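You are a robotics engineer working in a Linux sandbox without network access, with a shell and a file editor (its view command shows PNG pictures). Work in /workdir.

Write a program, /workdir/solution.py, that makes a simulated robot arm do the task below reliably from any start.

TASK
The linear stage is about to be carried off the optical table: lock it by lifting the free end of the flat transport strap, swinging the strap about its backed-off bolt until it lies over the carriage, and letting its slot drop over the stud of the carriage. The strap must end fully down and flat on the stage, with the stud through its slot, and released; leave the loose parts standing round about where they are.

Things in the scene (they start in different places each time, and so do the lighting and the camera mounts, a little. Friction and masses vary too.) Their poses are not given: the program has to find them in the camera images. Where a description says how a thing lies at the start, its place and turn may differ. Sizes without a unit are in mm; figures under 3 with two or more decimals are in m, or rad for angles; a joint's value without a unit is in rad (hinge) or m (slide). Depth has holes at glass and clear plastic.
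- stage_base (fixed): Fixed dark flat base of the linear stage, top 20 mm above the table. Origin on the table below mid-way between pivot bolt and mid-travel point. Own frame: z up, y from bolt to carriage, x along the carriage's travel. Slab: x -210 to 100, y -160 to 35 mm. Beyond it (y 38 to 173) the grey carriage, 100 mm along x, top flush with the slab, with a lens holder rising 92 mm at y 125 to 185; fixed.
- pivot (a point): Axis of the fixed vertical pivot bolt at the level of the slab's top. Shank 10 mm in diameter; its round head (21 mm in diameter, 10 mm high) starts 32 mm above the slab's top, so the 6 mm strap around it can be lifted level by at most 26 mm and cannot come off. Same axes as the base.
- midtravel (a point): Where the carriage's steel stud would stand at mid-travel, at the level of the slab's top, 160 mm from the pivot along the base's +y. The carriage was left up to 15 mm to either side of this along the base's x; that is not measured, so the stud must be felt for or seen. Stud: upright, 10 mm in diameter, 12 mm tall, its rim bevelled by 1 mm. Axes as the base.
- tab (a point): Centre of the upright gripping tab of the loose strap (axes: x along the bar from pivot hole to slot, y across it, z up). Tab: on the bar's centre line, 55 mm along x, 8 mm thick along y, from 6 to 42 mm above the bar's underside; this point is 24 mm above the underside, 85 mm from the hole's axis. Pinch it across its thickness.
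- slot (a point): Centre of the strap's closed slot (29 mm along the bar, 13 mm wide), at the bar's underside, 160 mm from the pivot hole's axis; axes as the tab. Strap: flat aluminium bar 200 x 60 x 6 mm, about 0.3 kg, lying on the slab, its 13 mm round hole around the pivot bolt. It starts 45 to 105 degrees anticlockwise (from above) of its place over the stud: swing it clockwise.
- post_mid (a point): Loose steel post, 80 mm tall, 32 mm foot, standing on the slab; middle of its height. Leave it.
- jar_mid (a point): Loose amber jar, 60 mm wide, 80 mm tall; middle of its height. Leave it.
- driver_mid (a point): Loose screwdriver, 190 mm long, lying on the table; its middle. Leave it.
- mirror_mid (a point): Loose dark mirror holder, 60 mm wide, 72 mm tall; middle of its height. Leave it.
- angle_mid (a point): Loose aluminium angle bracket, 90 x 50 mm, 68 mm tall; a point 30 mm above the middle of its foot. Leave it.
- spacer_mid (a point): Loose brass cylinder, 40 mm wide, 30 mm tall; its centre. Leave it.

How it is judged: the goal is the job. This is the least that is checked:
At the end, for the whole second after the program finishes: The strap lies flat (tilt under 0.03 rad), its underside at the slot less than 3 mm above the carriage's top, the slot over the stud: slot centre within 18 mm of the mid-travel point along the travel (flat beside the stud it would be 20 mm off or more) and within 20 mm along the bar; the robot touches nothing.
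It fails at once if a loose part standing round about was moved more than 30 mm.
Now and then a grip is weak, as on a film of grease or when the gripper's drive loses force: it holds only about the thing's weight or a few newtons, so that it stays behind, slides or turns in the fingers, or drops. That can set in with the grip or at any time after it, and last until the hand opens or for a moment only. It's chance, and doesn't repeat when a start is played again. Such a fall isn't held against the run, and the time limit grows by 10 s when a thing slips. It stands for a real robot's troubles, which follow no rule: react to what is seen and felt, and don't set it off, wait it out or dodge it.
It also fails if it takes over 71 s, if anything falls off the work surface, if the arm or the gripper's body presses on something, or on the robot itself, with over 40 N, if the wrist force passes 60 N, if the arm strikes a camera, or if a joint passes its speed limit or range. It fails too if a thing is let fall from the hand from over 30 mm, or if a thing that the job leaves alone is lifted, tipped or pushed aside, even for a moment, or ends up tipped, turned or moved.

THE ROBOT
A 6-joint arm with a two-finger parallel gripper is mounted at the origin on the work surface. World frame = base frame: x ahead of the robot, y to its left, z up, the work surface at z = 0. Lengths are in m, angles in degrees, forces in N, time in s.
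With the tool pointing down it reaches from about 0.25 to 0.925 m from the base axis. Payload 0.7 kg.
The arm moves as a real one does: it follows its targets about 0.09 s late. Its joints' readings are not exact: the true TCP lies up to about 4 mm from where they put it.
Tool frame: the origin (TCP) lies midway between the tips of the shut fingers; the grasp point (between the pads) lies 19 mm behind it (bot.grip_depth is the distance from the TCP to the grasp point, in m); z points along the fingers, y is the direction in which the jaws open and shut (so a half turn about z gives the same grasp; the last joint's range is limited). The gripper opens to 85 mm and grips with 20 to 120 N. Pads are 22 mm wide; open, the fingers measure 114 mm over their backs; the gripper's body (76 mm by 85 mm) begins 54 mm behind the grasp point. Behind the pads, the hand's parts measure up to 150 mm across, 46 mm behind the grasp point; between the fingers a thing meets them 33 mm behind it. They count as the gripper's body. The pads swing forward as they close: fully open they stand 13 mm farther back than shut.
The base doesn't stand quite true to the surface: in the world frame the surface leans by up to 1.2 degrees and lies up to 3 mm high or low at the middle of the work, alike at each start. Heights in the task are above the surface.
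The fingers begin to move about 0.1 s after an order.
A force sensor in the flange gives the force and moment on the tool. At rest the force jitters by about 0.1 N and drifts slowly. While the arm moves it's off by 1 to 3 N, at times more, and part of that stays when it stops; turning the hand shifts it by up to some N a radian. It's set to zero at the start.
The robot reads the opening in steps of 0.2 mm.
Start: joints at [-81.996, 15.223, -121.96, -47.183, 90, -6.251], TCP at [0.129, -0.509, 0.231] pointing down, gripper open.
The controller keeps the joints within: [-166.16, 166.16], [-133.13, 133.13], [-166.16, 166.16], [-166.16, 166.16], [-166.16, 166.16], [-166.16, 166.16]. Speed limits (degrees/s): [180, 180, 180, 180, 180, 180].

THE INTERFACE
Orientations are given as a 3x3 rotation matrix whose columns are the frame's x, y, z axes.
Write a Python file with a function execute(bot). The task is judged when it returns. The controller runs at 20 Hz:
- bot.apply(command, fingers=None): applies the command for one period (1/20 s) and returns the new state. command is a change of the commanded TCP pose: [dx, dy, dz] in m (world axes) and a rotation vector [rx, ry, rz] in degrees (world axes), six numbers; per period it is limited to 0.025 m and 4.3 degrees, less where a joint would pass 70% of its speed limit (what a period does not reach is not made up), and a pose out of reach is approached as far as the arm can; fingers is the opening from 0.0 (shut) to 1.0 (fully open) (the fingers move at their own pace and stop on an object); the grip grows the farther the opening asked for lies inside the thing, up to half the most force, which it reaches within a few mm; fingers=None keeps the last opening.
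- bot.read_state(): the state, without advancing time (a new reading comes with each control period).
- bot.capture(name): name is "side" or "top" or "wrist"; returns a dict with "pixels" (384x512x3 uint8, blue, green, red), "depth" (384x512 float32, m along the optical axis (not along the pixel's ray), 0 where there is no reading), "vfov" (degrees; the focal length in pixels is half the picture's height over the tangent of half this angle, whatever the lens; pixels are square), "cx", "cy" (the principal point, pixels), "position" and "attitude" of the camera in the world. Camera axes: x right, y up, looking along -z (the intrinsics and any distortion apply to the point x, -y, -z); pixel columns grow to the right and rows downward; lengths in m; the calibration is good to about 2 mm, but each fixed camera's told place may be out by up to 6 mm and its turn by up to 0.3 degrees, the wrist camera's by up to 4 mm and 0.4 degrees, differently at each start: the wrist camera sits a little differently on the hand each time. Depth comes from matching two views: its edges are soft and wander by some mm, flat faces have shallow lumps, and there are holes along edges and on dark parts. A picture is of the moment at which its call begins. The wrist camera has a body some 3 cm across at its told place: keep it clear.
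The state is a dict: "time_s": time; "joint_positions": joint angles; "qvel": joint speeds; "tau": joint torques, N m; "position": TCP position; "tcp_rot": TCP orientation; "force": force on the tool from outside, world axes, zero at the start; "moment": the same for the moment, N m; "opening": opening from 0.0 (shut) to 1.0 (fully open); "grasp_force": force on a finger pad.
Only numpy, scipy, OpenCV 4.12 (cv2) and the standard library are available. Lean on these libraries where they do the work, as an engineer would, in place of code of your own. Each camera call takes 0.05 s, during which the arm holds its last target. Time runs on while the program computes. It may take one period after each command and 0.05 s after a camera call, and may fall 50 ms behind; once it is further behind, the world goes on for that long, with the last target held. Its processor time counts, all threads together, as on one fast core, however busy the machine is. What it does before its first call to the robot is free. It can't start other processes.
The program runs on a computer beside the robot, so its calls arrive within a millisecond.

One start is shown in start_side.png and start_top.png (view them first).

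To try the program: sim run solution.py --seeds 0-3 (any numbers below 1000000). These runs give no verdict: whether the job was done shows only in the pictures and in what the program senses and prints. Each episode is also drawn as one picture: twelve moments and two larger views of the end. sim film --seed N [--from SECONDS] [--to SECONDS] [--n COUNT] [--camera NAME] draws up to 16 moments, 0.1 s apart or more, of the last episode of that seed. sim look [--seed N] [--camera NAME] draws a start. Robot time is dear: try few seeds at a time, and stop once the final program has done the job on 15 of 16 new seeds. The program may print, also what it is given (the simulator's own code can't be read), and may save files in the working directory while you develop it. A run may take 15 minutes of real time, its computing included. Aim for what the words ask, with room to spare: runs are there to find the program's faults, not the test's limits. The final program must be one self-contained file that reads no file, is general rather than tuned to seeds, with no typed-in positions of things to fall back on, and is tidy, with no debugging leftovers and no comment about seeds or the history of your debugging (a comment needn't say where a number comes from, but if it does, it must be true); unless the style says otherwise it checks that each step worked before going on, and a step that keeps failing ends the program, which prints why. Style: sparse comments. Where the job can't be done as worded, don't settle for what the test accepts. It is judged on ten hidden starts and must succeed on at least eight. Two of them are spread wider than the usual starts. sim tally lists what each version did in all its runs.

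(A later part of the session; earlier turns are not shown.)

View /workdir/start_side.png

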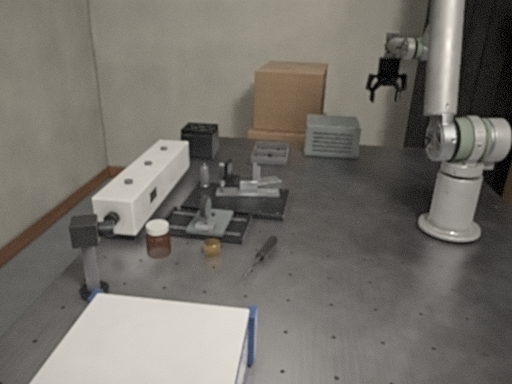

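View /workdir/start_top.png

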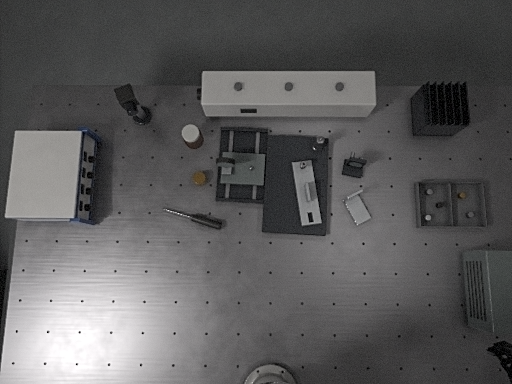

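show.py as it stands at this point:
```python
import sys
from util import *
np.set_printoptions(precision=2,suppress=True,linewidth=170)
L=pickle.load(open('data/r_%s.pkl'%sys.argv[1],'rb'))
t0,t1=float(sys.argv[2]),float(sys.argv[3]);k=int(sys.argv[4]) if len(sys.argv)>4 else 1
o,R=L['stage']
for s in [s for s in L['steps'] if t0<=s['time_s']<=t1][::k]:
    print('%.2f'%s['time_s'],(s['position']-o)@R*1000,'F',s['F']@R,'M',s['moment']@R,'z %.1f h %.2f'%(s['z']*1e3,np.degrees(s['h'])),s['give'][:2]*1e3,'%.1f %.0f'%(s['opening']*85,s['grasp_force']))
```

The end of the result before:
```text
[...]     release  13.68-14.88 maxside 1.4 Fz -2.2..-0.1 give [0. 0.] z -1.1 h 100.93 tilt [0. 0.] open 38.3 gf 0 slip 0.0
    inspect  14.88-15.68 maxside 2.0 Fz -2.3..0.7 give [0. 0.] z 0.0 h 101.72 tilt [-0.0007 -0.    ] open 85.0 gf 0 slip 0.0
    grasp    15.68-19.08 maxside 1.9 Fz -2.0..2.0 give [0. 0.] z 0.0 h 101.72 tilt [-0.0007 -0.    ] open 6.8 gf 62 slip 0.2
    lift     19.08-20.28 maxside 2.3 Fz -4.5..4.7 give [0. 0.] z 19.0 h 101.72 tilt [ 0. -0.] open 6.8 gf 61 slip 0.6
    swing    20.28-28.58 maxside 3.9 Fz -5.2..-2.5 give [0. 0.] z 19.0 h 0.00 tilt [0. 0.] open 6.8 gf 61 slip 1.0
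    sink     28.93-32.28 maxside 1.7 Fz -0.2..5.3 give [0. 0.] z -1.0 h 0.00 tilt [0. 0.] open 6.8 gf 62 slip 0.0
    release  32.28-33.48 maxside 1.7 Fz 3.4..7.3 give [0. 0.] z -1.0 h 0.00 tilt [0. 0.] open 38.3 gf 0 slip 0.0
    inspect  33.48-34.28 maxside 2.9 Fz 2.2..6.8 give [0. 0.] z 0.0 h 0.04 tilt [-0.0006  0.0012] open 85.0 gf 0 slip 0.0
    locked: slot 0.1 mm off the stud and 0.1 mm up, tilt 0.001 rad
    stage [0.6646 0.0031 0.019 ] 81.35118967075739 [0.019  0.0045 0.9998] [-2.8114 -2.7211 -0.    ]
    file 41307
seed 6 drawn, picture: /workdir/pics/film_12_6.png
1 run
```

```bash
cd /workdir; sim film --seed 5 --from 16.2 --to 23.2 --n 12 --camera wrist; python3 show.py 38587 19.4 22 3
```

```text
picture: /workdir/pics/part_0_5.png
19.41 [81.67 14.78 18.16] F [ 1.1  -0.61  3.  ] M [-0.31 -0.07 -0.01] z 3.4 h 10.28 [0.18 0.02] 8.5 1
19.56 [81.67 14.79 17.65] F [ 0.28 -0.82  2.8 ] M [-0.34 -0.03 -0.04] z 2.8 h 10.28 [0.18 0.02] 8.5 1
19.71 [81.67 14.78 17.11] F [ 0.8  -1.46  3.42] M [-0.36 -0.05 -0.04] z 2.3 h 10.28 [0.18 0.02] 8.5 1
19.86 [81.68 14.77 16.63] F [ 0.68 -1.61  3.49] M [-0.35 -0.06 -0.02] z 1.9 h 10.28 [0.18 0.02] 8.5 1
20.01 [81.68 14.67 16.36] F [0.18 0.06 4.5 ] M [-0.09 -0.07 -0.04] z 1.5 h 10.28 [0.18 0.02] 8.5 2
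20.16 [81.68 14.63 16.3 ] F [0.18 1.47 6.47] M [ 0.12 -0.11 -0.02] z 1.5 h 10.28 [0.18 0.02] 8.5 3
20.31 [81.68 14.63 16.3 ] F [0.44 1.71 6.44] M [ 0.11 -0.11 -0.02] z 1.5 h 10.28 [0.18 0.02] 8.5 3
20.46 [81.31 15.15 15.9 ] F [-1.51  1.71  3.61] M [-0.02  0.12 -0.05] z 1.5 h 10.28 [0.18 0.02] 29.1 0
20.61 [81.34 15.49 15.19] F [ 0.04 -0.52  0.6 ] M [-0.12  0.01 -0.05] z 1.5 h 10.28 [0.18 0.02] 38.3 0
20.76 [81.48 15.5  15.16] F [-0.11 -0.01  0.01] M [-0.12  0.02 -0.05] z 1.5 h 10.28 [0.18 0.02] 38.3 0
20.91 [81.57 15.49 15.16] F [ 0.07 -0.11  0.49] M [-0.11  0.02 -0.06] z 1.5 h 10.28 [0.18 0.02] 38.3 0
21.06 [81.69 17.3  19.11] F [-0.13 -0.6  -0.76] M [-0.1   0.03 -0.06] z 1.5 h 10.28 [0.18 0.02] 38.3 0
21.21 [81.59 17.48 37.63] F [ 0.04 -0.28  0.17] M [-0.08  0.03 -0.06] z 1.5 h 10.28 [0.18 0.02] 38.3 0
21.36 [81.43 15.82 56.02] F [ 2.12 -1.48  0.48] M [-0.07  0.02 -0.04] z 1.5 h 10.28 [0.18 0.02] 38.3 0
21.51 [81.35 15.18 63.21] F [ 0.52 -0.69 -0.31] M [-0.07  0.02 -0.04] z 1.5 h 10.28 [0.18 0.02] 38.3 0
21.66 [75.05 14.82 79.22] F [ 0.91  1.65 -1.08] M [-0.08  0.02 -0.04] z 1.5 h 10.28 [0.18 0.02] 58.7 0
21.81 [ 60.98  10.38 109.04] F [-1.37 -0.88  1.36] M [-0.03  0.07 -0.02] z 1.5 h 10.28 [0.18 0.02] 79.4 0
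21.96 [ 56.39   9.56 116.64] F [0.89 0.47 0.57] M [-0.07  0.   -0.04] z 1.5 h 10.28 [0.18 0.02] 85.0 0
```

View /workdir/pics/part_0_5.png

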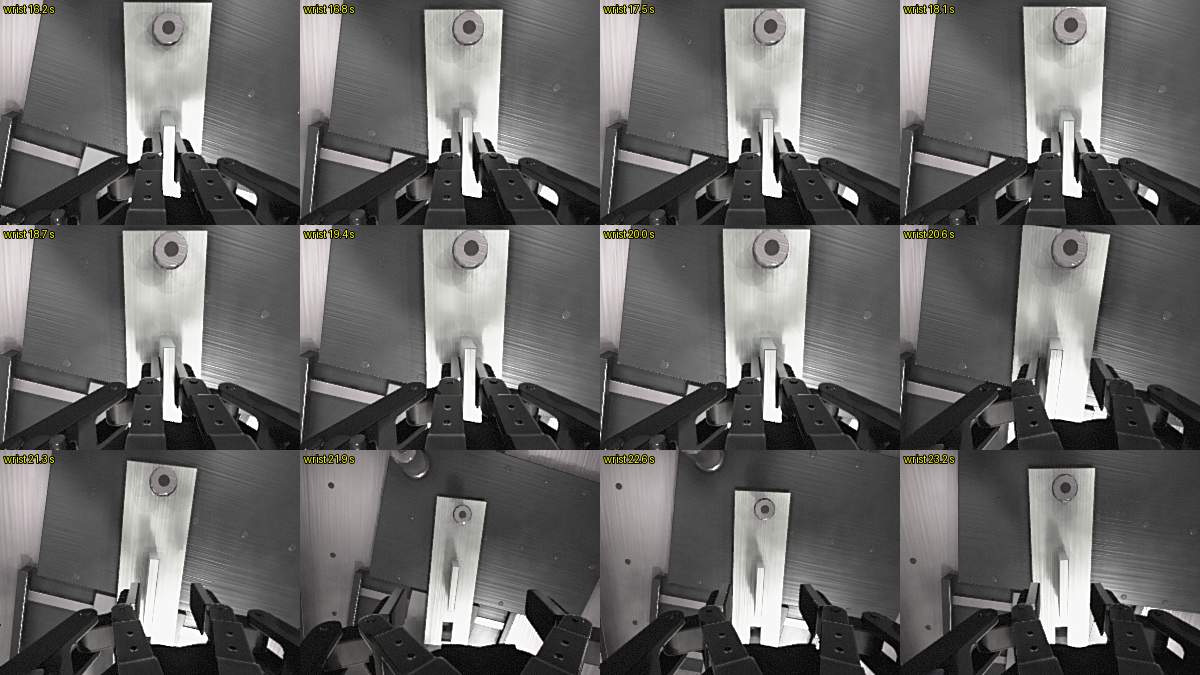

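```bash
cd /workdir; sim run solution.py --seeds 100-107
```

```text
seed 100: ran (25.4 s, 0.15 s of it while the program computed)
  peaks (forces smoothed over 0.04 s; joint_speed as a share of its limit): {'wrist_N': 5.02, 'joint_speed': 0.43}
  printed:
    locked: slot -0.7 mm off the stud and 0.0 mm up, tilt 0.000 rad
seed 101: ran (26.28 s, 0.13 s of it while the program computed)
  peaks (forces smoothed over 0.04 s; joint_speed as a share of its limit): {'wrist_N': 5.34, 'joint_speed': 0.43}
  printed:
    locked: slot -0.1 mm off the stud and 0.1 mm up, tilt 0.001 rad
seed 102: ran (25.07 s, 0.12 s of it while the program computed)
  peaks (forces smoothed over 0.04 s; joint_speed as a share of its limit): {'wrist_N': 5.63, 'joint_speed': 0.43}
  printed:
    locked: slot -1.0 mm off the stud and -0.0 mm up, tilt 0.002 rad
seed 103: ran (26.56 s, 0.16 s of it while the program computed)
  peaks (forces smoothed over 0.04 s; joint_speed as a share of its limit): {'wrist_N': 4.49, 'joint_speed': 0.43}
  printed:
    locked: slot -0.5 mm off the stud and -0.0 mm up, tilt 0.000 rad
seed 104: ran (26.3 s, 0.1 s of it while the program computed)
  peaks (forces smoothed over 0.04 s; joint_speed as a share of its limit): {'wrist_N': 5.69, 'joint_speed': 0.43}
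  printed:
    locked: slot 0.1 mm off the stud and -0.0 mm up, tilt 0.000 rad
seed 105: ran (27.06 s, 0.11 s of it while the program computed)
  peaks (forces smoothed over 0.04 s; joint_speed as a share of its limit): {'wrist_N': 4.45, 'joint_speed': 0.43}
  printed:
    locked: slot 0.6 mm off the stud and 0.2 mm up, tilt 0.002 rad
seed 106: ran (25.0 s, 0.15 s of it while the program computed)
  peaks (forces smoothed over 0.04 s; joint_speed as a share of its limit): {'wrist_N': 7.53, 'joint_speed': 0.43}
  printed:
    locked: slot -0.3 mm off the stud and 0.1 mm up, tilt 0.001 rad
seed 107: ran (25.36 s, 0.11 s of it while the program computed)
  peaks (forces smoothed over 0.04 s; joint_speed as a share of its limit): {'wrist_N': 6.39, 'joint_speed': 0.44}
  printed:
    locked: slot 0.6 mm off the stud and 0.1 mm up, tilt 0.001 rad
seed 100 drawn, picture: /workdir/pics/film_20_100.png
seed 101 drawn, picture: /workdir/pics/film_20_101.png
seed 102 drawn, picture: /workdir/pics/film_20_102.png
seed 103 drawn, picture: /workdir/pics/film_20_103.png
seed 104 drawn, picture: /workdir/pics/film_20_104.png
seed 105 drawn, picture: /workdir/pics/film_20_105.png
seed 106 drawn, picture: /workdir/pics/film_20_106.png
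seed 107 drawn, picture: /workdir/pics/film_20_107.png
8 run
```

```bash
cd /workdir; sim run solution.py --seeds 108-115 | grep -v drawn; python3 -c "
import cv2,glob,numpy as np
T=[cv2.imread(glob.glob('pics/film_*_%d.png'%s)[0]) for s in range(100,116)]
for k in (0,1):
    I=[np.hstack([t[675:,130:490],t[705:1065,720:1080].repeat(1,0)[:360] if 0 else cv2.resize(t[760:1030,760:1080],(533,450))]) for t in T[8*k:8*k+8]]
    cv2.imwrite('e%d.png'%k,np.vstack([np.hstack(I[i:i+2]) for i in range(0,8,2)]))
"
```

View /workdir/e0.png

View /workdir/e1.png

```text
seed 108: ran (25.62 s, 0.17 s of it while the program computed)
  peaks (forces smoothed over 0.04 s; joint_speed as a share of its limit): {'wrist_N': 6.03, 'joint_speed': 0.43}
  printed:
    locked: slot -0.6 mm off the stud and -0.0 mm up, tilt 0.001 rad
seed 109: ran (25.71 s, 0.16 s of it while the program computed)
  peaks (forces smoothed over 0.04 s; joint_speed as a share of its limit): {'wrist_N': 5.4, 'joint_speed': 0.43}
  printed:
    locked: slot -1.9 mm off the stud and 0.0 mm up, tilt 0.000 rad
seed 110: ran (25.07 s, 0.17 s of it while the program computed)
  peaks (forces smoothed over 0.04 s; joint_speed as a share of its limit): {'wrist_N': 5.66, 'joint_speed': 0.43}
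  printed:
    locked: slot -0.6 mm off the stud and -0.0 mm up, tilt 0.001 rad
seed 111: ran (26.27 s, 0.17 s of it while the program computed)
  peaks (forces smoothed over 0.04 s; joint_speed as a share of its limit): {'wrist_N': 5.44, 'joint_speed': 0.43}
  printed:
    locked: slot -0.2 mm off the stud and 0.1 mm up, tilt 0.001 rad
seed 112: ran (26.57 s, 0.12 s of it while the program computed)
  peaks (forces smoothed over 0.04 s; joint_speed as a share of its limit): {'wrist_N': 4.4, 'joint_speed': 0.43}
  printed:
    locked: slot 0.4 mm off the stud and 0.1 mm up, tilt 0.000 rad
seed 113: ran (25.8 s, 0.1 s of it while the program computed)
  peaks (forces smoothed over 0.04 s; joint_speed as a share of its limit): {'wrist_N': 5.76, 'joint_speed': 0.43}
  printed:
    locked: slot -0.8 mm off the stud and 0.1 mm up, tilt 0.001 rad
seed 114: ran (24.39 s, 0.14 s of it while the program computed)
  peaks (forces smoothed over 0.04 s; joint_speed as a share of its limit): {'wrist_N': 6.59, 'joint_speed': 0.43}
  printed:
    locked: slot -0.1 mm off the stud and 0.1 mm up, tilt 0.001 rad
seed 115: ran (25.18 s, 0.13 s of it while the program computed)
  peaks (forces smoothed over 0.04 s; joint_speed as a share of its limit): {'wrist_N': 5.61, 'joint_speed': 0.44}
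  printed:
    locked: slot -0.6 mm off the stud and -0.0 mm up, tilt 0.001 rad
8 run
```

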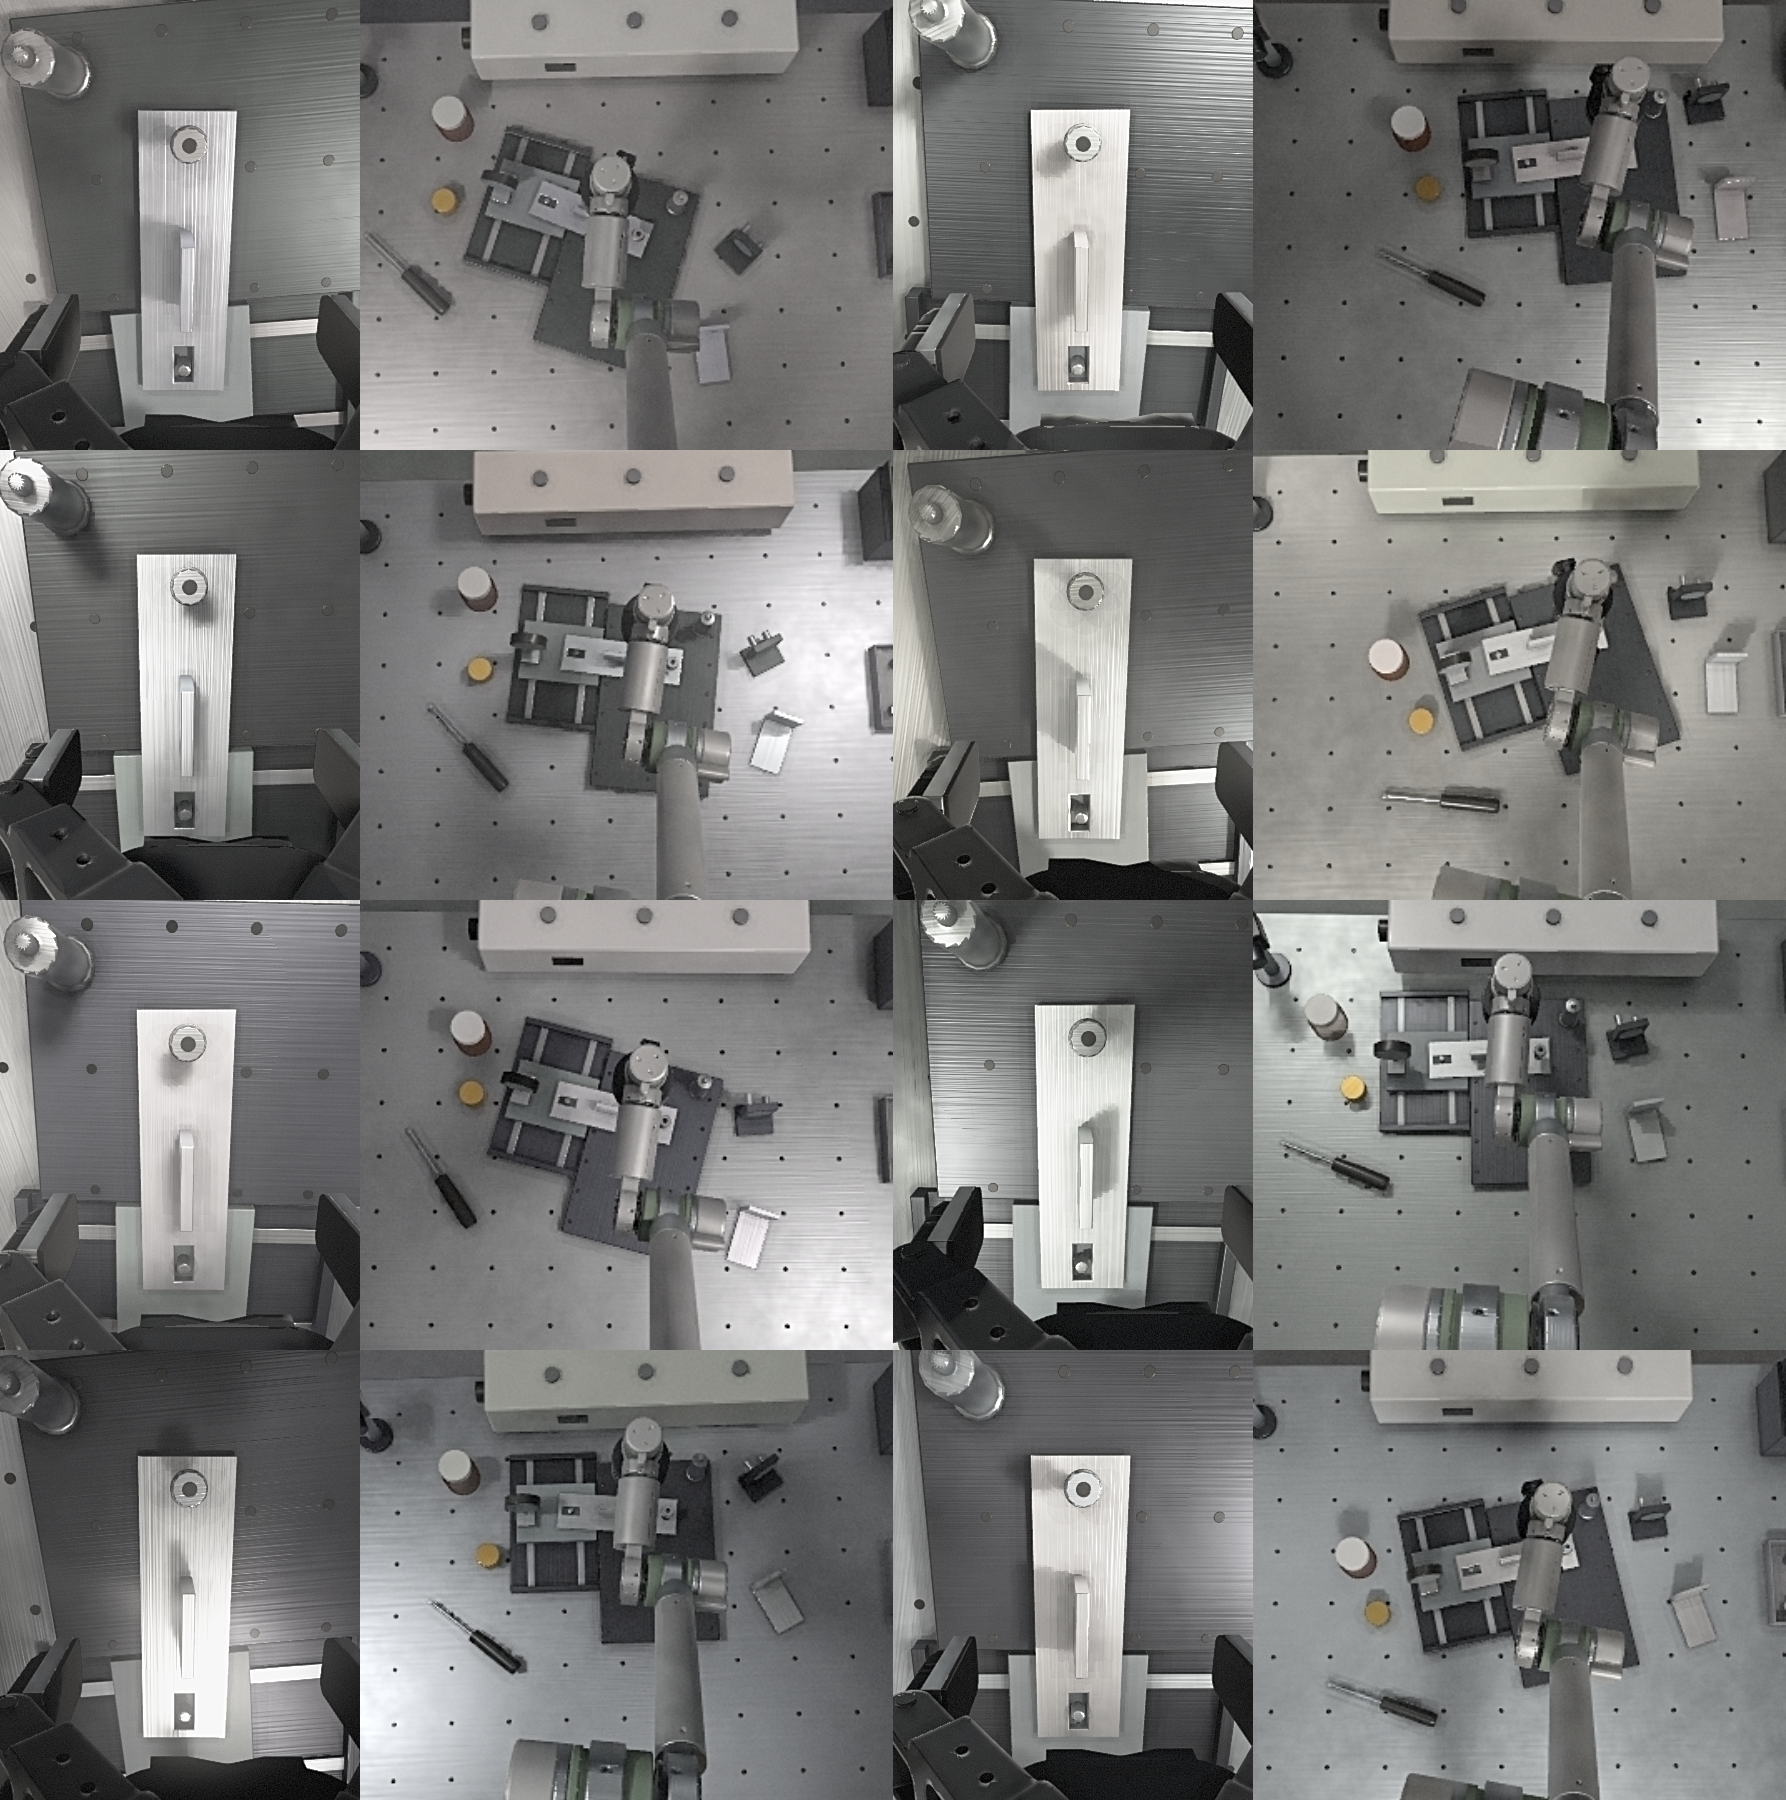

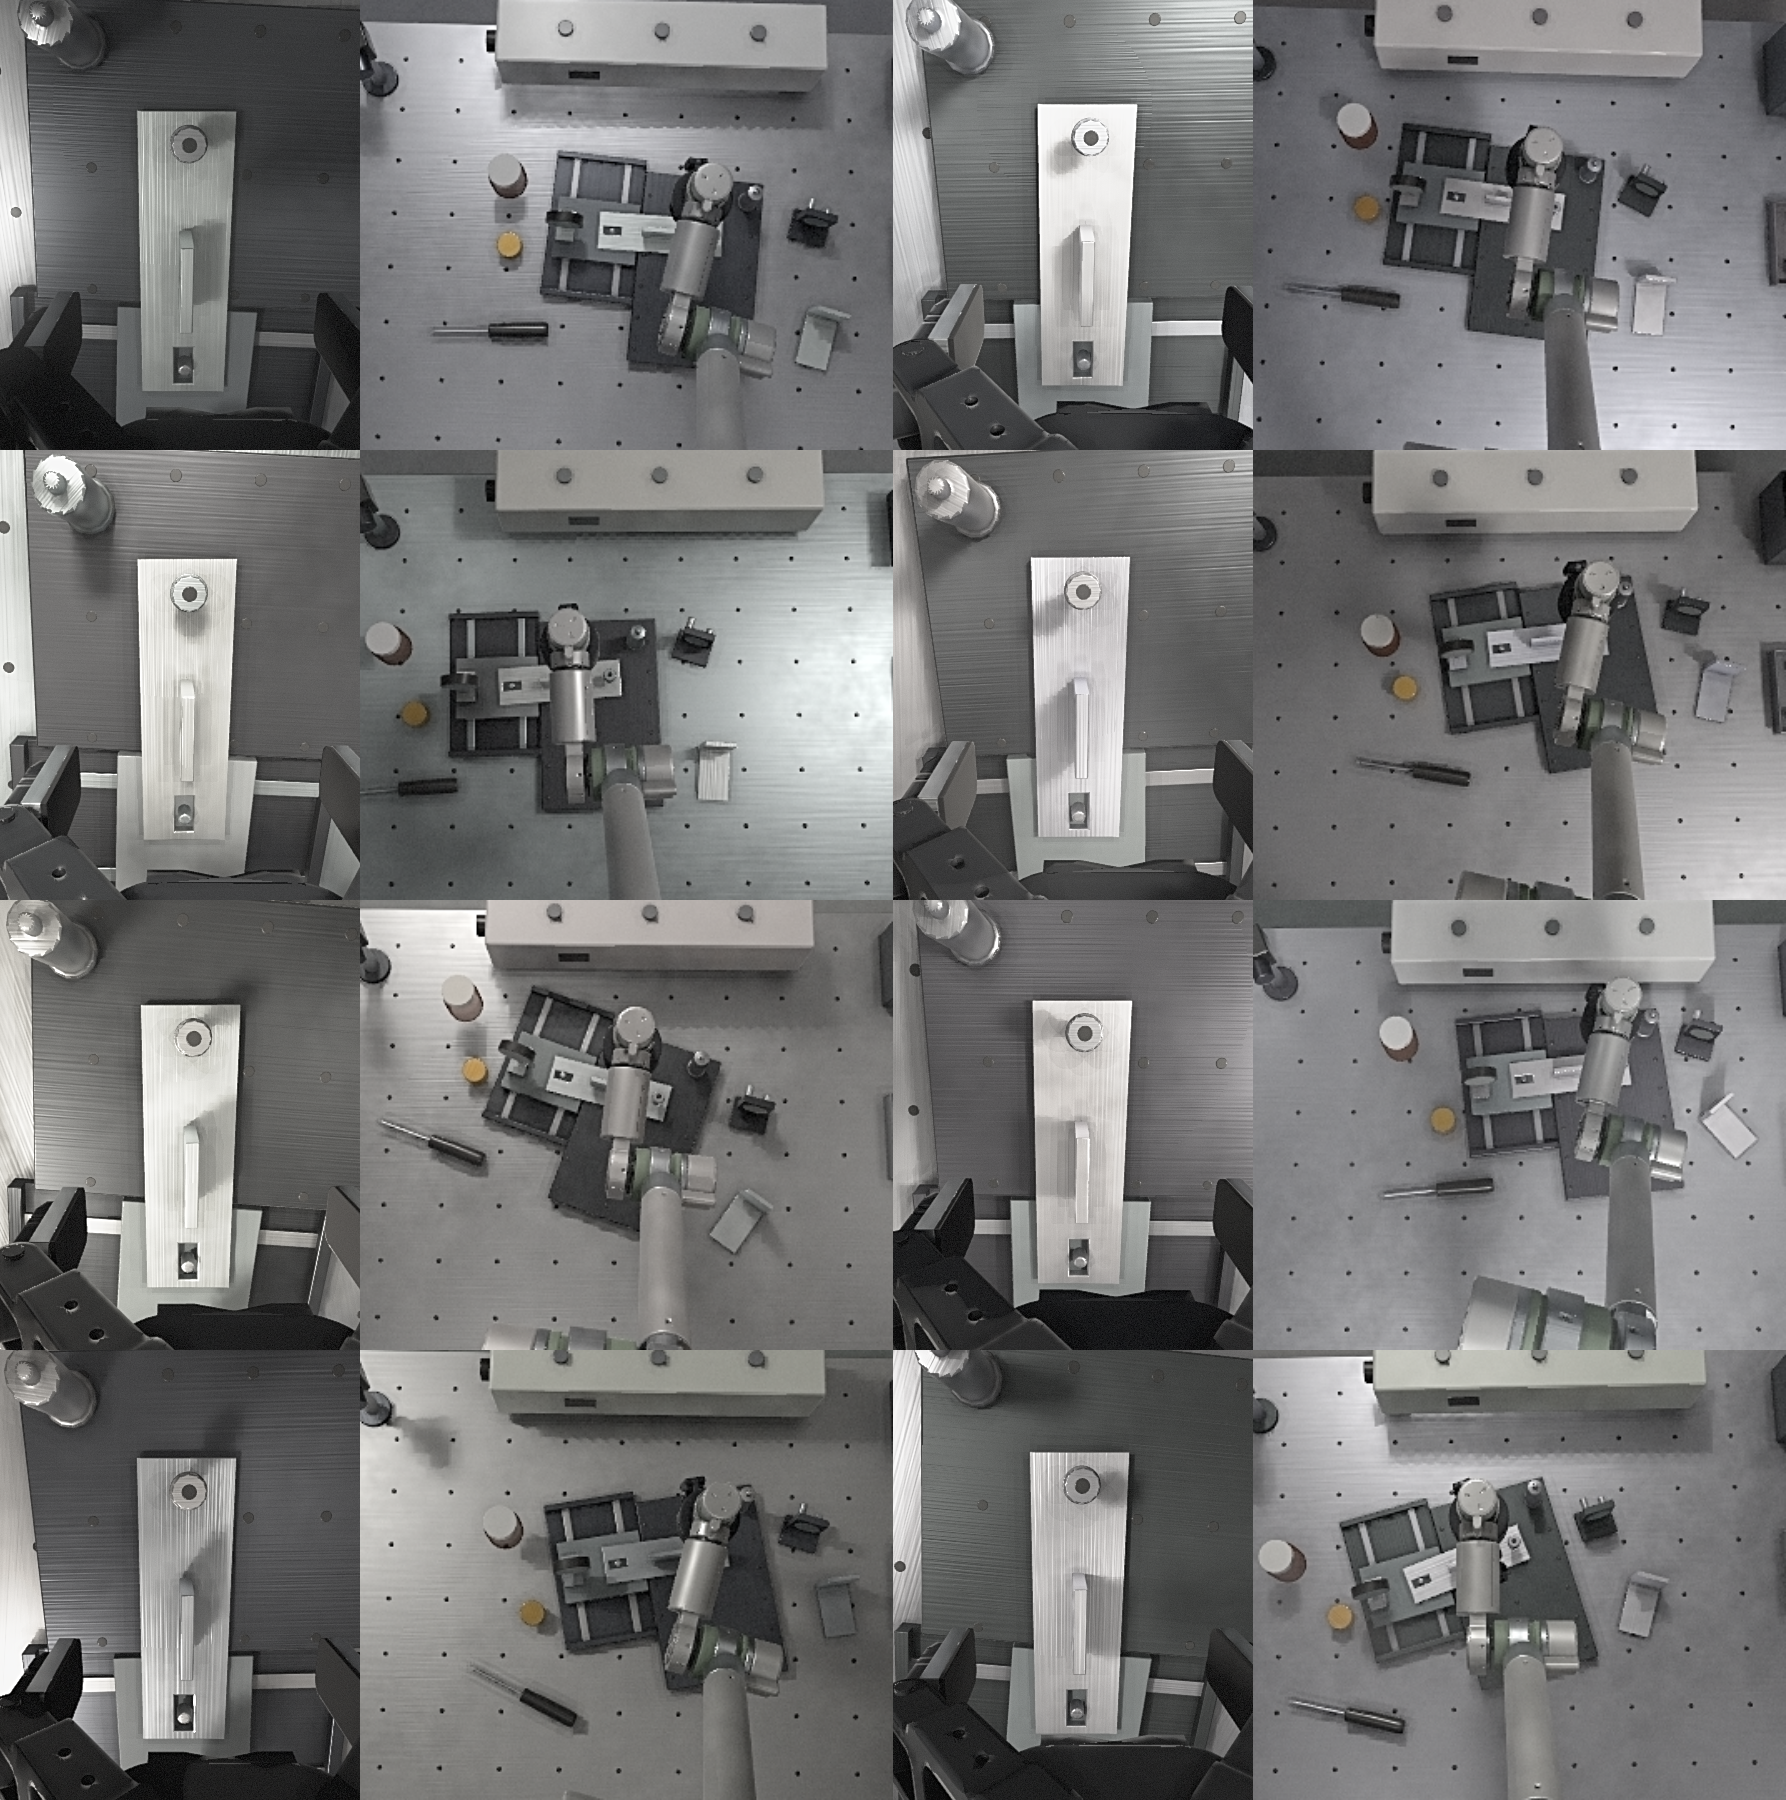

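```bash
cd /workdir; sim tally; rm -rf data __pycache__ d?.py dev.py rec.py mk.py perc.py probe?.py show.py t?.py util.py z*.png e?.png; ls; sed -n '250,460p' solution.py
```

```text
version 1, probe0.py: 1 runs, on seeds 0; peak wrist force 0 N, highest fall 0 mm, largest shift of a thing to be left alone 0 mm
version 2, probe1.py: 4 runs, on seeds 0-3; peak wrist force 1 N, highest fall 0 mm, largest shift of a thing to be left alone 0 mm
version 3, dev.py: 2 runs, on seeds 0-1; peak wrist force 7 N, highest fall 0 mm, largest shift of a thing to be left alone 0 mm
version 4, dA.py: 1 runs, on seeds 2; peak wrist force 9 N, highest fall 0 mm, largest shift of a thing to be left alone 0 mm
version 5, dB.py: 1 runs, on seeds 3; peak wrist force 5 N, highest fall 2 mm, largest shift of a thing to be left alone 0 mm
version 6, dC.py: 1 runs, on seeds 4; peak wrist force 6 N, highest fall 10 mm, largest shift of a thing to be left alone 0 mm
version 7, dB.py: 1 runs, on seeds 5; peak wrist force 7 N, highest fall 0 mm, largest shift of a thing to be left alone 0 mm
version 8, dC.py: 1 runs, on seeds 6; peak wrist force 5 N, highest fall 0 mm, largest shift of a thing to be left alone 0 mm
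version 9, solution.py as it stands: 16 runs, on seeds 100-115; peak wrist force 8 N, highest fall 0 mm, largest shift of a thing to be left alone 0 mm
pics
solution.py
start_side.png
start_top.png

    def tare(self):
        self.zero = self.zero + self.hold(0.3)

    def path(self, goal, speed):
        start = self.target
        seconds = max(np.linalg.norm(goal.origin - start.origin) / speed, np.linalg.norm(start.turn_to(goal)) / 0.85, 0.4)
        return [start.blend(goal, share) for share in ease(periods(seconds))]

    def move(self, goal, speed=0.22, fingers=None):
        for pose in self.path(goal, speed):
            self.step(pose, fingers)

    def arrive(self, goal, fingers=None):
        self.move(goal, fingers=fingers)
        force = self.hold(0.4)
        if np.linalg.norm(self.pose().origin - goal.origin) > 0.01:
            raise Failure("the arm cannot reach the stage")
        return force


class Job:
    def __init__(self, bot):
        self.bot = bot
        self.arm = Arm(bot)
        self.stage = None
        self.strap = None  # in the stage frame; while carried, where it is commanded to be
        self.give = np.zeros(3)  # how far the hand has yielded to side forces
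        self.held = None

    def see(self, camera, find):
        for tries_left in (2, 1, 0):
            try:
                return find(Cloud(self.bot.capture(camera)))
            except Setback as why:
                if not tries_left:
                    raise Failure(why) from None

    def survey(self):
        """Measure bolt, slab and stud. Views at several headings cancel the wrist camera's mounting error."""
        rough = self.see("top", find_stage)
        first = rough @ VIEW
        self.arm.move(Frame([*first.origin[:2], self.arm.target.origin[2]], first.rot))

        headings, forces, pivots = [], [], []

        def look(heading, find=lambda cloud, pivot: None):
            def measure(cloud):
                pivot = find_pivot(cloud, rough)
                return pivot, find(cloud, pivot)

            forces.append(self.arm.arrive(rough.moved(turn=heading) @ VIEW))
            headings.append(self.arm.pose().heading())
            pivot, found = self.see("wrist", measure)
            pivots.append(pivot)
            return found

        bearing = look(0.0, find_stud)
        look(np.pi / 4)
        strap = look(np.pi / 2, find_strap)

        origins = np.array([pivot.origin for pivot in pivots])
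        origin = split_turning(headings, origins)[0] + UP * origins[:, 2].mean()
        normal = split_turning(headings, [pivot.rot[:, 2] for pivot in pivots])[0] + UP
        self.stage = Frame.facing(origin, rough.moved(turn=bearing).rot[:, 0], normal)
        self.strap = ORIGIN.moved(turn=strap.heading() - bearing)
        self.arm.turning_bias = split_turning(headings, forces)[1] * [1, -1, -1]  # the tool points down

    def inspect(self):
        self.arm.arrive(self.stage.moved(turn=self.strap.heading()) @ VIEW, fingers=1.0)
        self.strap = self.see("wrist", lambda cloud: find_strap(cloud, find_pivot(cloud, self.stage)))

    def bar_ends(self):
        """Heights of the bar's two ends relative to the hand."""
        carried = self.arm.pose() @ GRIP.inverse()
        bar = find_bar(Cloud(self.bot.capture("wrist"), stride=3), carried, 0.06)
        return carried.local(bar.world([[0, 0, 0], [BAR_END, 0, 0]]))[:, 2]

    def check_force(self):
        if np.linalg.norm(self.arm.force()) > FORCE_LIMIT:
            raise Setback("the strap met resistance")

    def check_grip(self):
        slip = abs(self.bar_ends() - self.held).max()
        if slip > SLIP_LIMIT:
            raise Setback(f"the strap slipped {slip * 1000:.0f} mm in the fingers")

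    def grasp(self):
        arm = self.arm
        self.give = np.zeros(3)
        arm.move(self.stage @ self.strap @ HOVER, speed=0.1, fingers=AJAR)
        arm.tare()
        for pose in arm.path(self.stage @ self.strap @ GRIP, 0.04):
            arm.step(pose)
            if np.linalg.norm(arm.force()) > 12:
                raise Setback("the fingers struck something on the way to the tab")
        arm.tare()
        arm.hold(0.9, fingers=0.0)
        gap = arm.state["opening"] * JAW_SPAN
        if abs(gap - TAB_THICK) > 0.004:
            raise Setback(f"the fingers closed to {gap * 1000:.1f} mm, not on the tab")
        self.held = self.bar_ends()

    def carry(self, strap):
        """One period of moving the held strap, yielding sideways to the bolt and the stud."""
        force = self.arm.force() @ self.stage.rot
        side = np.hypot(*force[:2])
        if side > SIDE_DEADBAND:
            self.give[:2] += force[:2] / side * min(2e-5 * (side - SIDE_DEADBAND), 3e-4)
        self.strap = strap
        self.arm.step(self.stage.moved(self.give) @ strap @ GRIP)

    def follow(self, path):
        for count, strap in enumerate(path, 1):
            self.carry(strap)
            self.check_force()
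            if count % 5 == 0:
                self.check_grip()
        self.check_grip()

    def lift(self):
        start, goal = self.strap, ORIGIN.moved(UP * LIFT, self.strap.heading())
        self.follow([start.blend(goal, share) for share in ease(periods(1.0))])

    def swing(self):
        """Go slowly where a sagging strap would run into the stud."""
        start = self.strap.heading()
        near = np.clip(start, -SLOW_ZONE, SLOW_ZONE)
        for begin, end, rate in ((start, near, 0.33), (near, 0.0, 0.16)):
            shares = ease(periods(0.2 + abs(end - begin) / rate))
            self.follow([ORIGIN.moved(UP * LIFT, begin + share * (end - begin)) for share in shares])

    def press(self, heading):
        """One period of sinking until the strap bears down lightly; returns the force on it."""
        push = self.arm.force() @ self.stage.rot[:, 2]
        sink = np.clip(6e-5 * (PRESS - push), -6e-4, 4e-4)
        self.carry(ORIGIN.moved(UP * (self.strap.origin[2] - sink), heading))
        return push

    def sink(self):
        """Lower until the strap bears on something, or the hand is back down where it took it."""
        bearing_down = 0
        for _ in range(periods(5.0)):
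            if self.strap.origin[2] < -0.001 or bearing_down == 5:
                return
            bearing_down = bearing_down + 1 if self.press(self.strap.heading()) > 0.7 * PRESS else 0

    def feel_for_stud(self):
        """Slide the strap to and fro on top of the stud until the slot takes it."""
        top = self.strap.origin[2]
        for offset in (0.003, -0.003, 0.007, -0.007):
            self.check_grip()
            start, goal = self.strap.heading(), offset / STUD_REACH
            for heading in np.linspace(start, goal, periods(abs(goal - start) * STUD_REACH / 0.005)):
                self.press(heading)
                self.check_force()
                if self.strap.origin[2] < top - 0.002:
                    return
        raise Setback("the slot did not find the stud")

    def seat(self):
        self.arm.tare()
        self.sink()
        if self.strap.origin[2] > STUD_HEIGHT / 2:
            self.feel_for_stud()
            self.sink()

    def release(self):
        self.arm.hold(0.6, fingers=AJAR)
        if self.arm.state["opening"] < AJAR / 2:
            self.arm.hold(1.0, fingers=AJAR)
        if self.arm.state["opening"] < AJAR / 2:
            raise Failure("the fingers do not open")
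        self.arm.move(self.stage @ self.strap @ HOVER, speed=0.08)

    def attempt(self):
        try:
            self.grasp()
        except Setback as why:
            print(f"setback: {why}")
        else:
            try:
                self.lift()
                self.swing()
                self.seat()
            except Setback as why:
                print(f"setback: {why}")
                self.sink()
        self.release()

    def run(self):
        self.survey()
        self.inspect()
        while not is_locked(self.strap):
            if self.arm.state["time_s"] > LAST_START:
                raise Failure("the strap is not locked and there is no time for another attempt")
            self.attempt()
            self.inspect()
        slot = self.strap.world([STUD_REACH, 0, 0]) * 1000
        tilt = np.hypot(*self.strap.rot[:2, 2])
        print(f"locked: slot {slot[1]:.1f} mm off the stud and {slot[2]:.1f} mm up, tilt {tilt:.3f} rad")


def execute(bot):
    try:
        Job(bot).run()
    except Failure as why:
        print(f"stopped: {why}")
```

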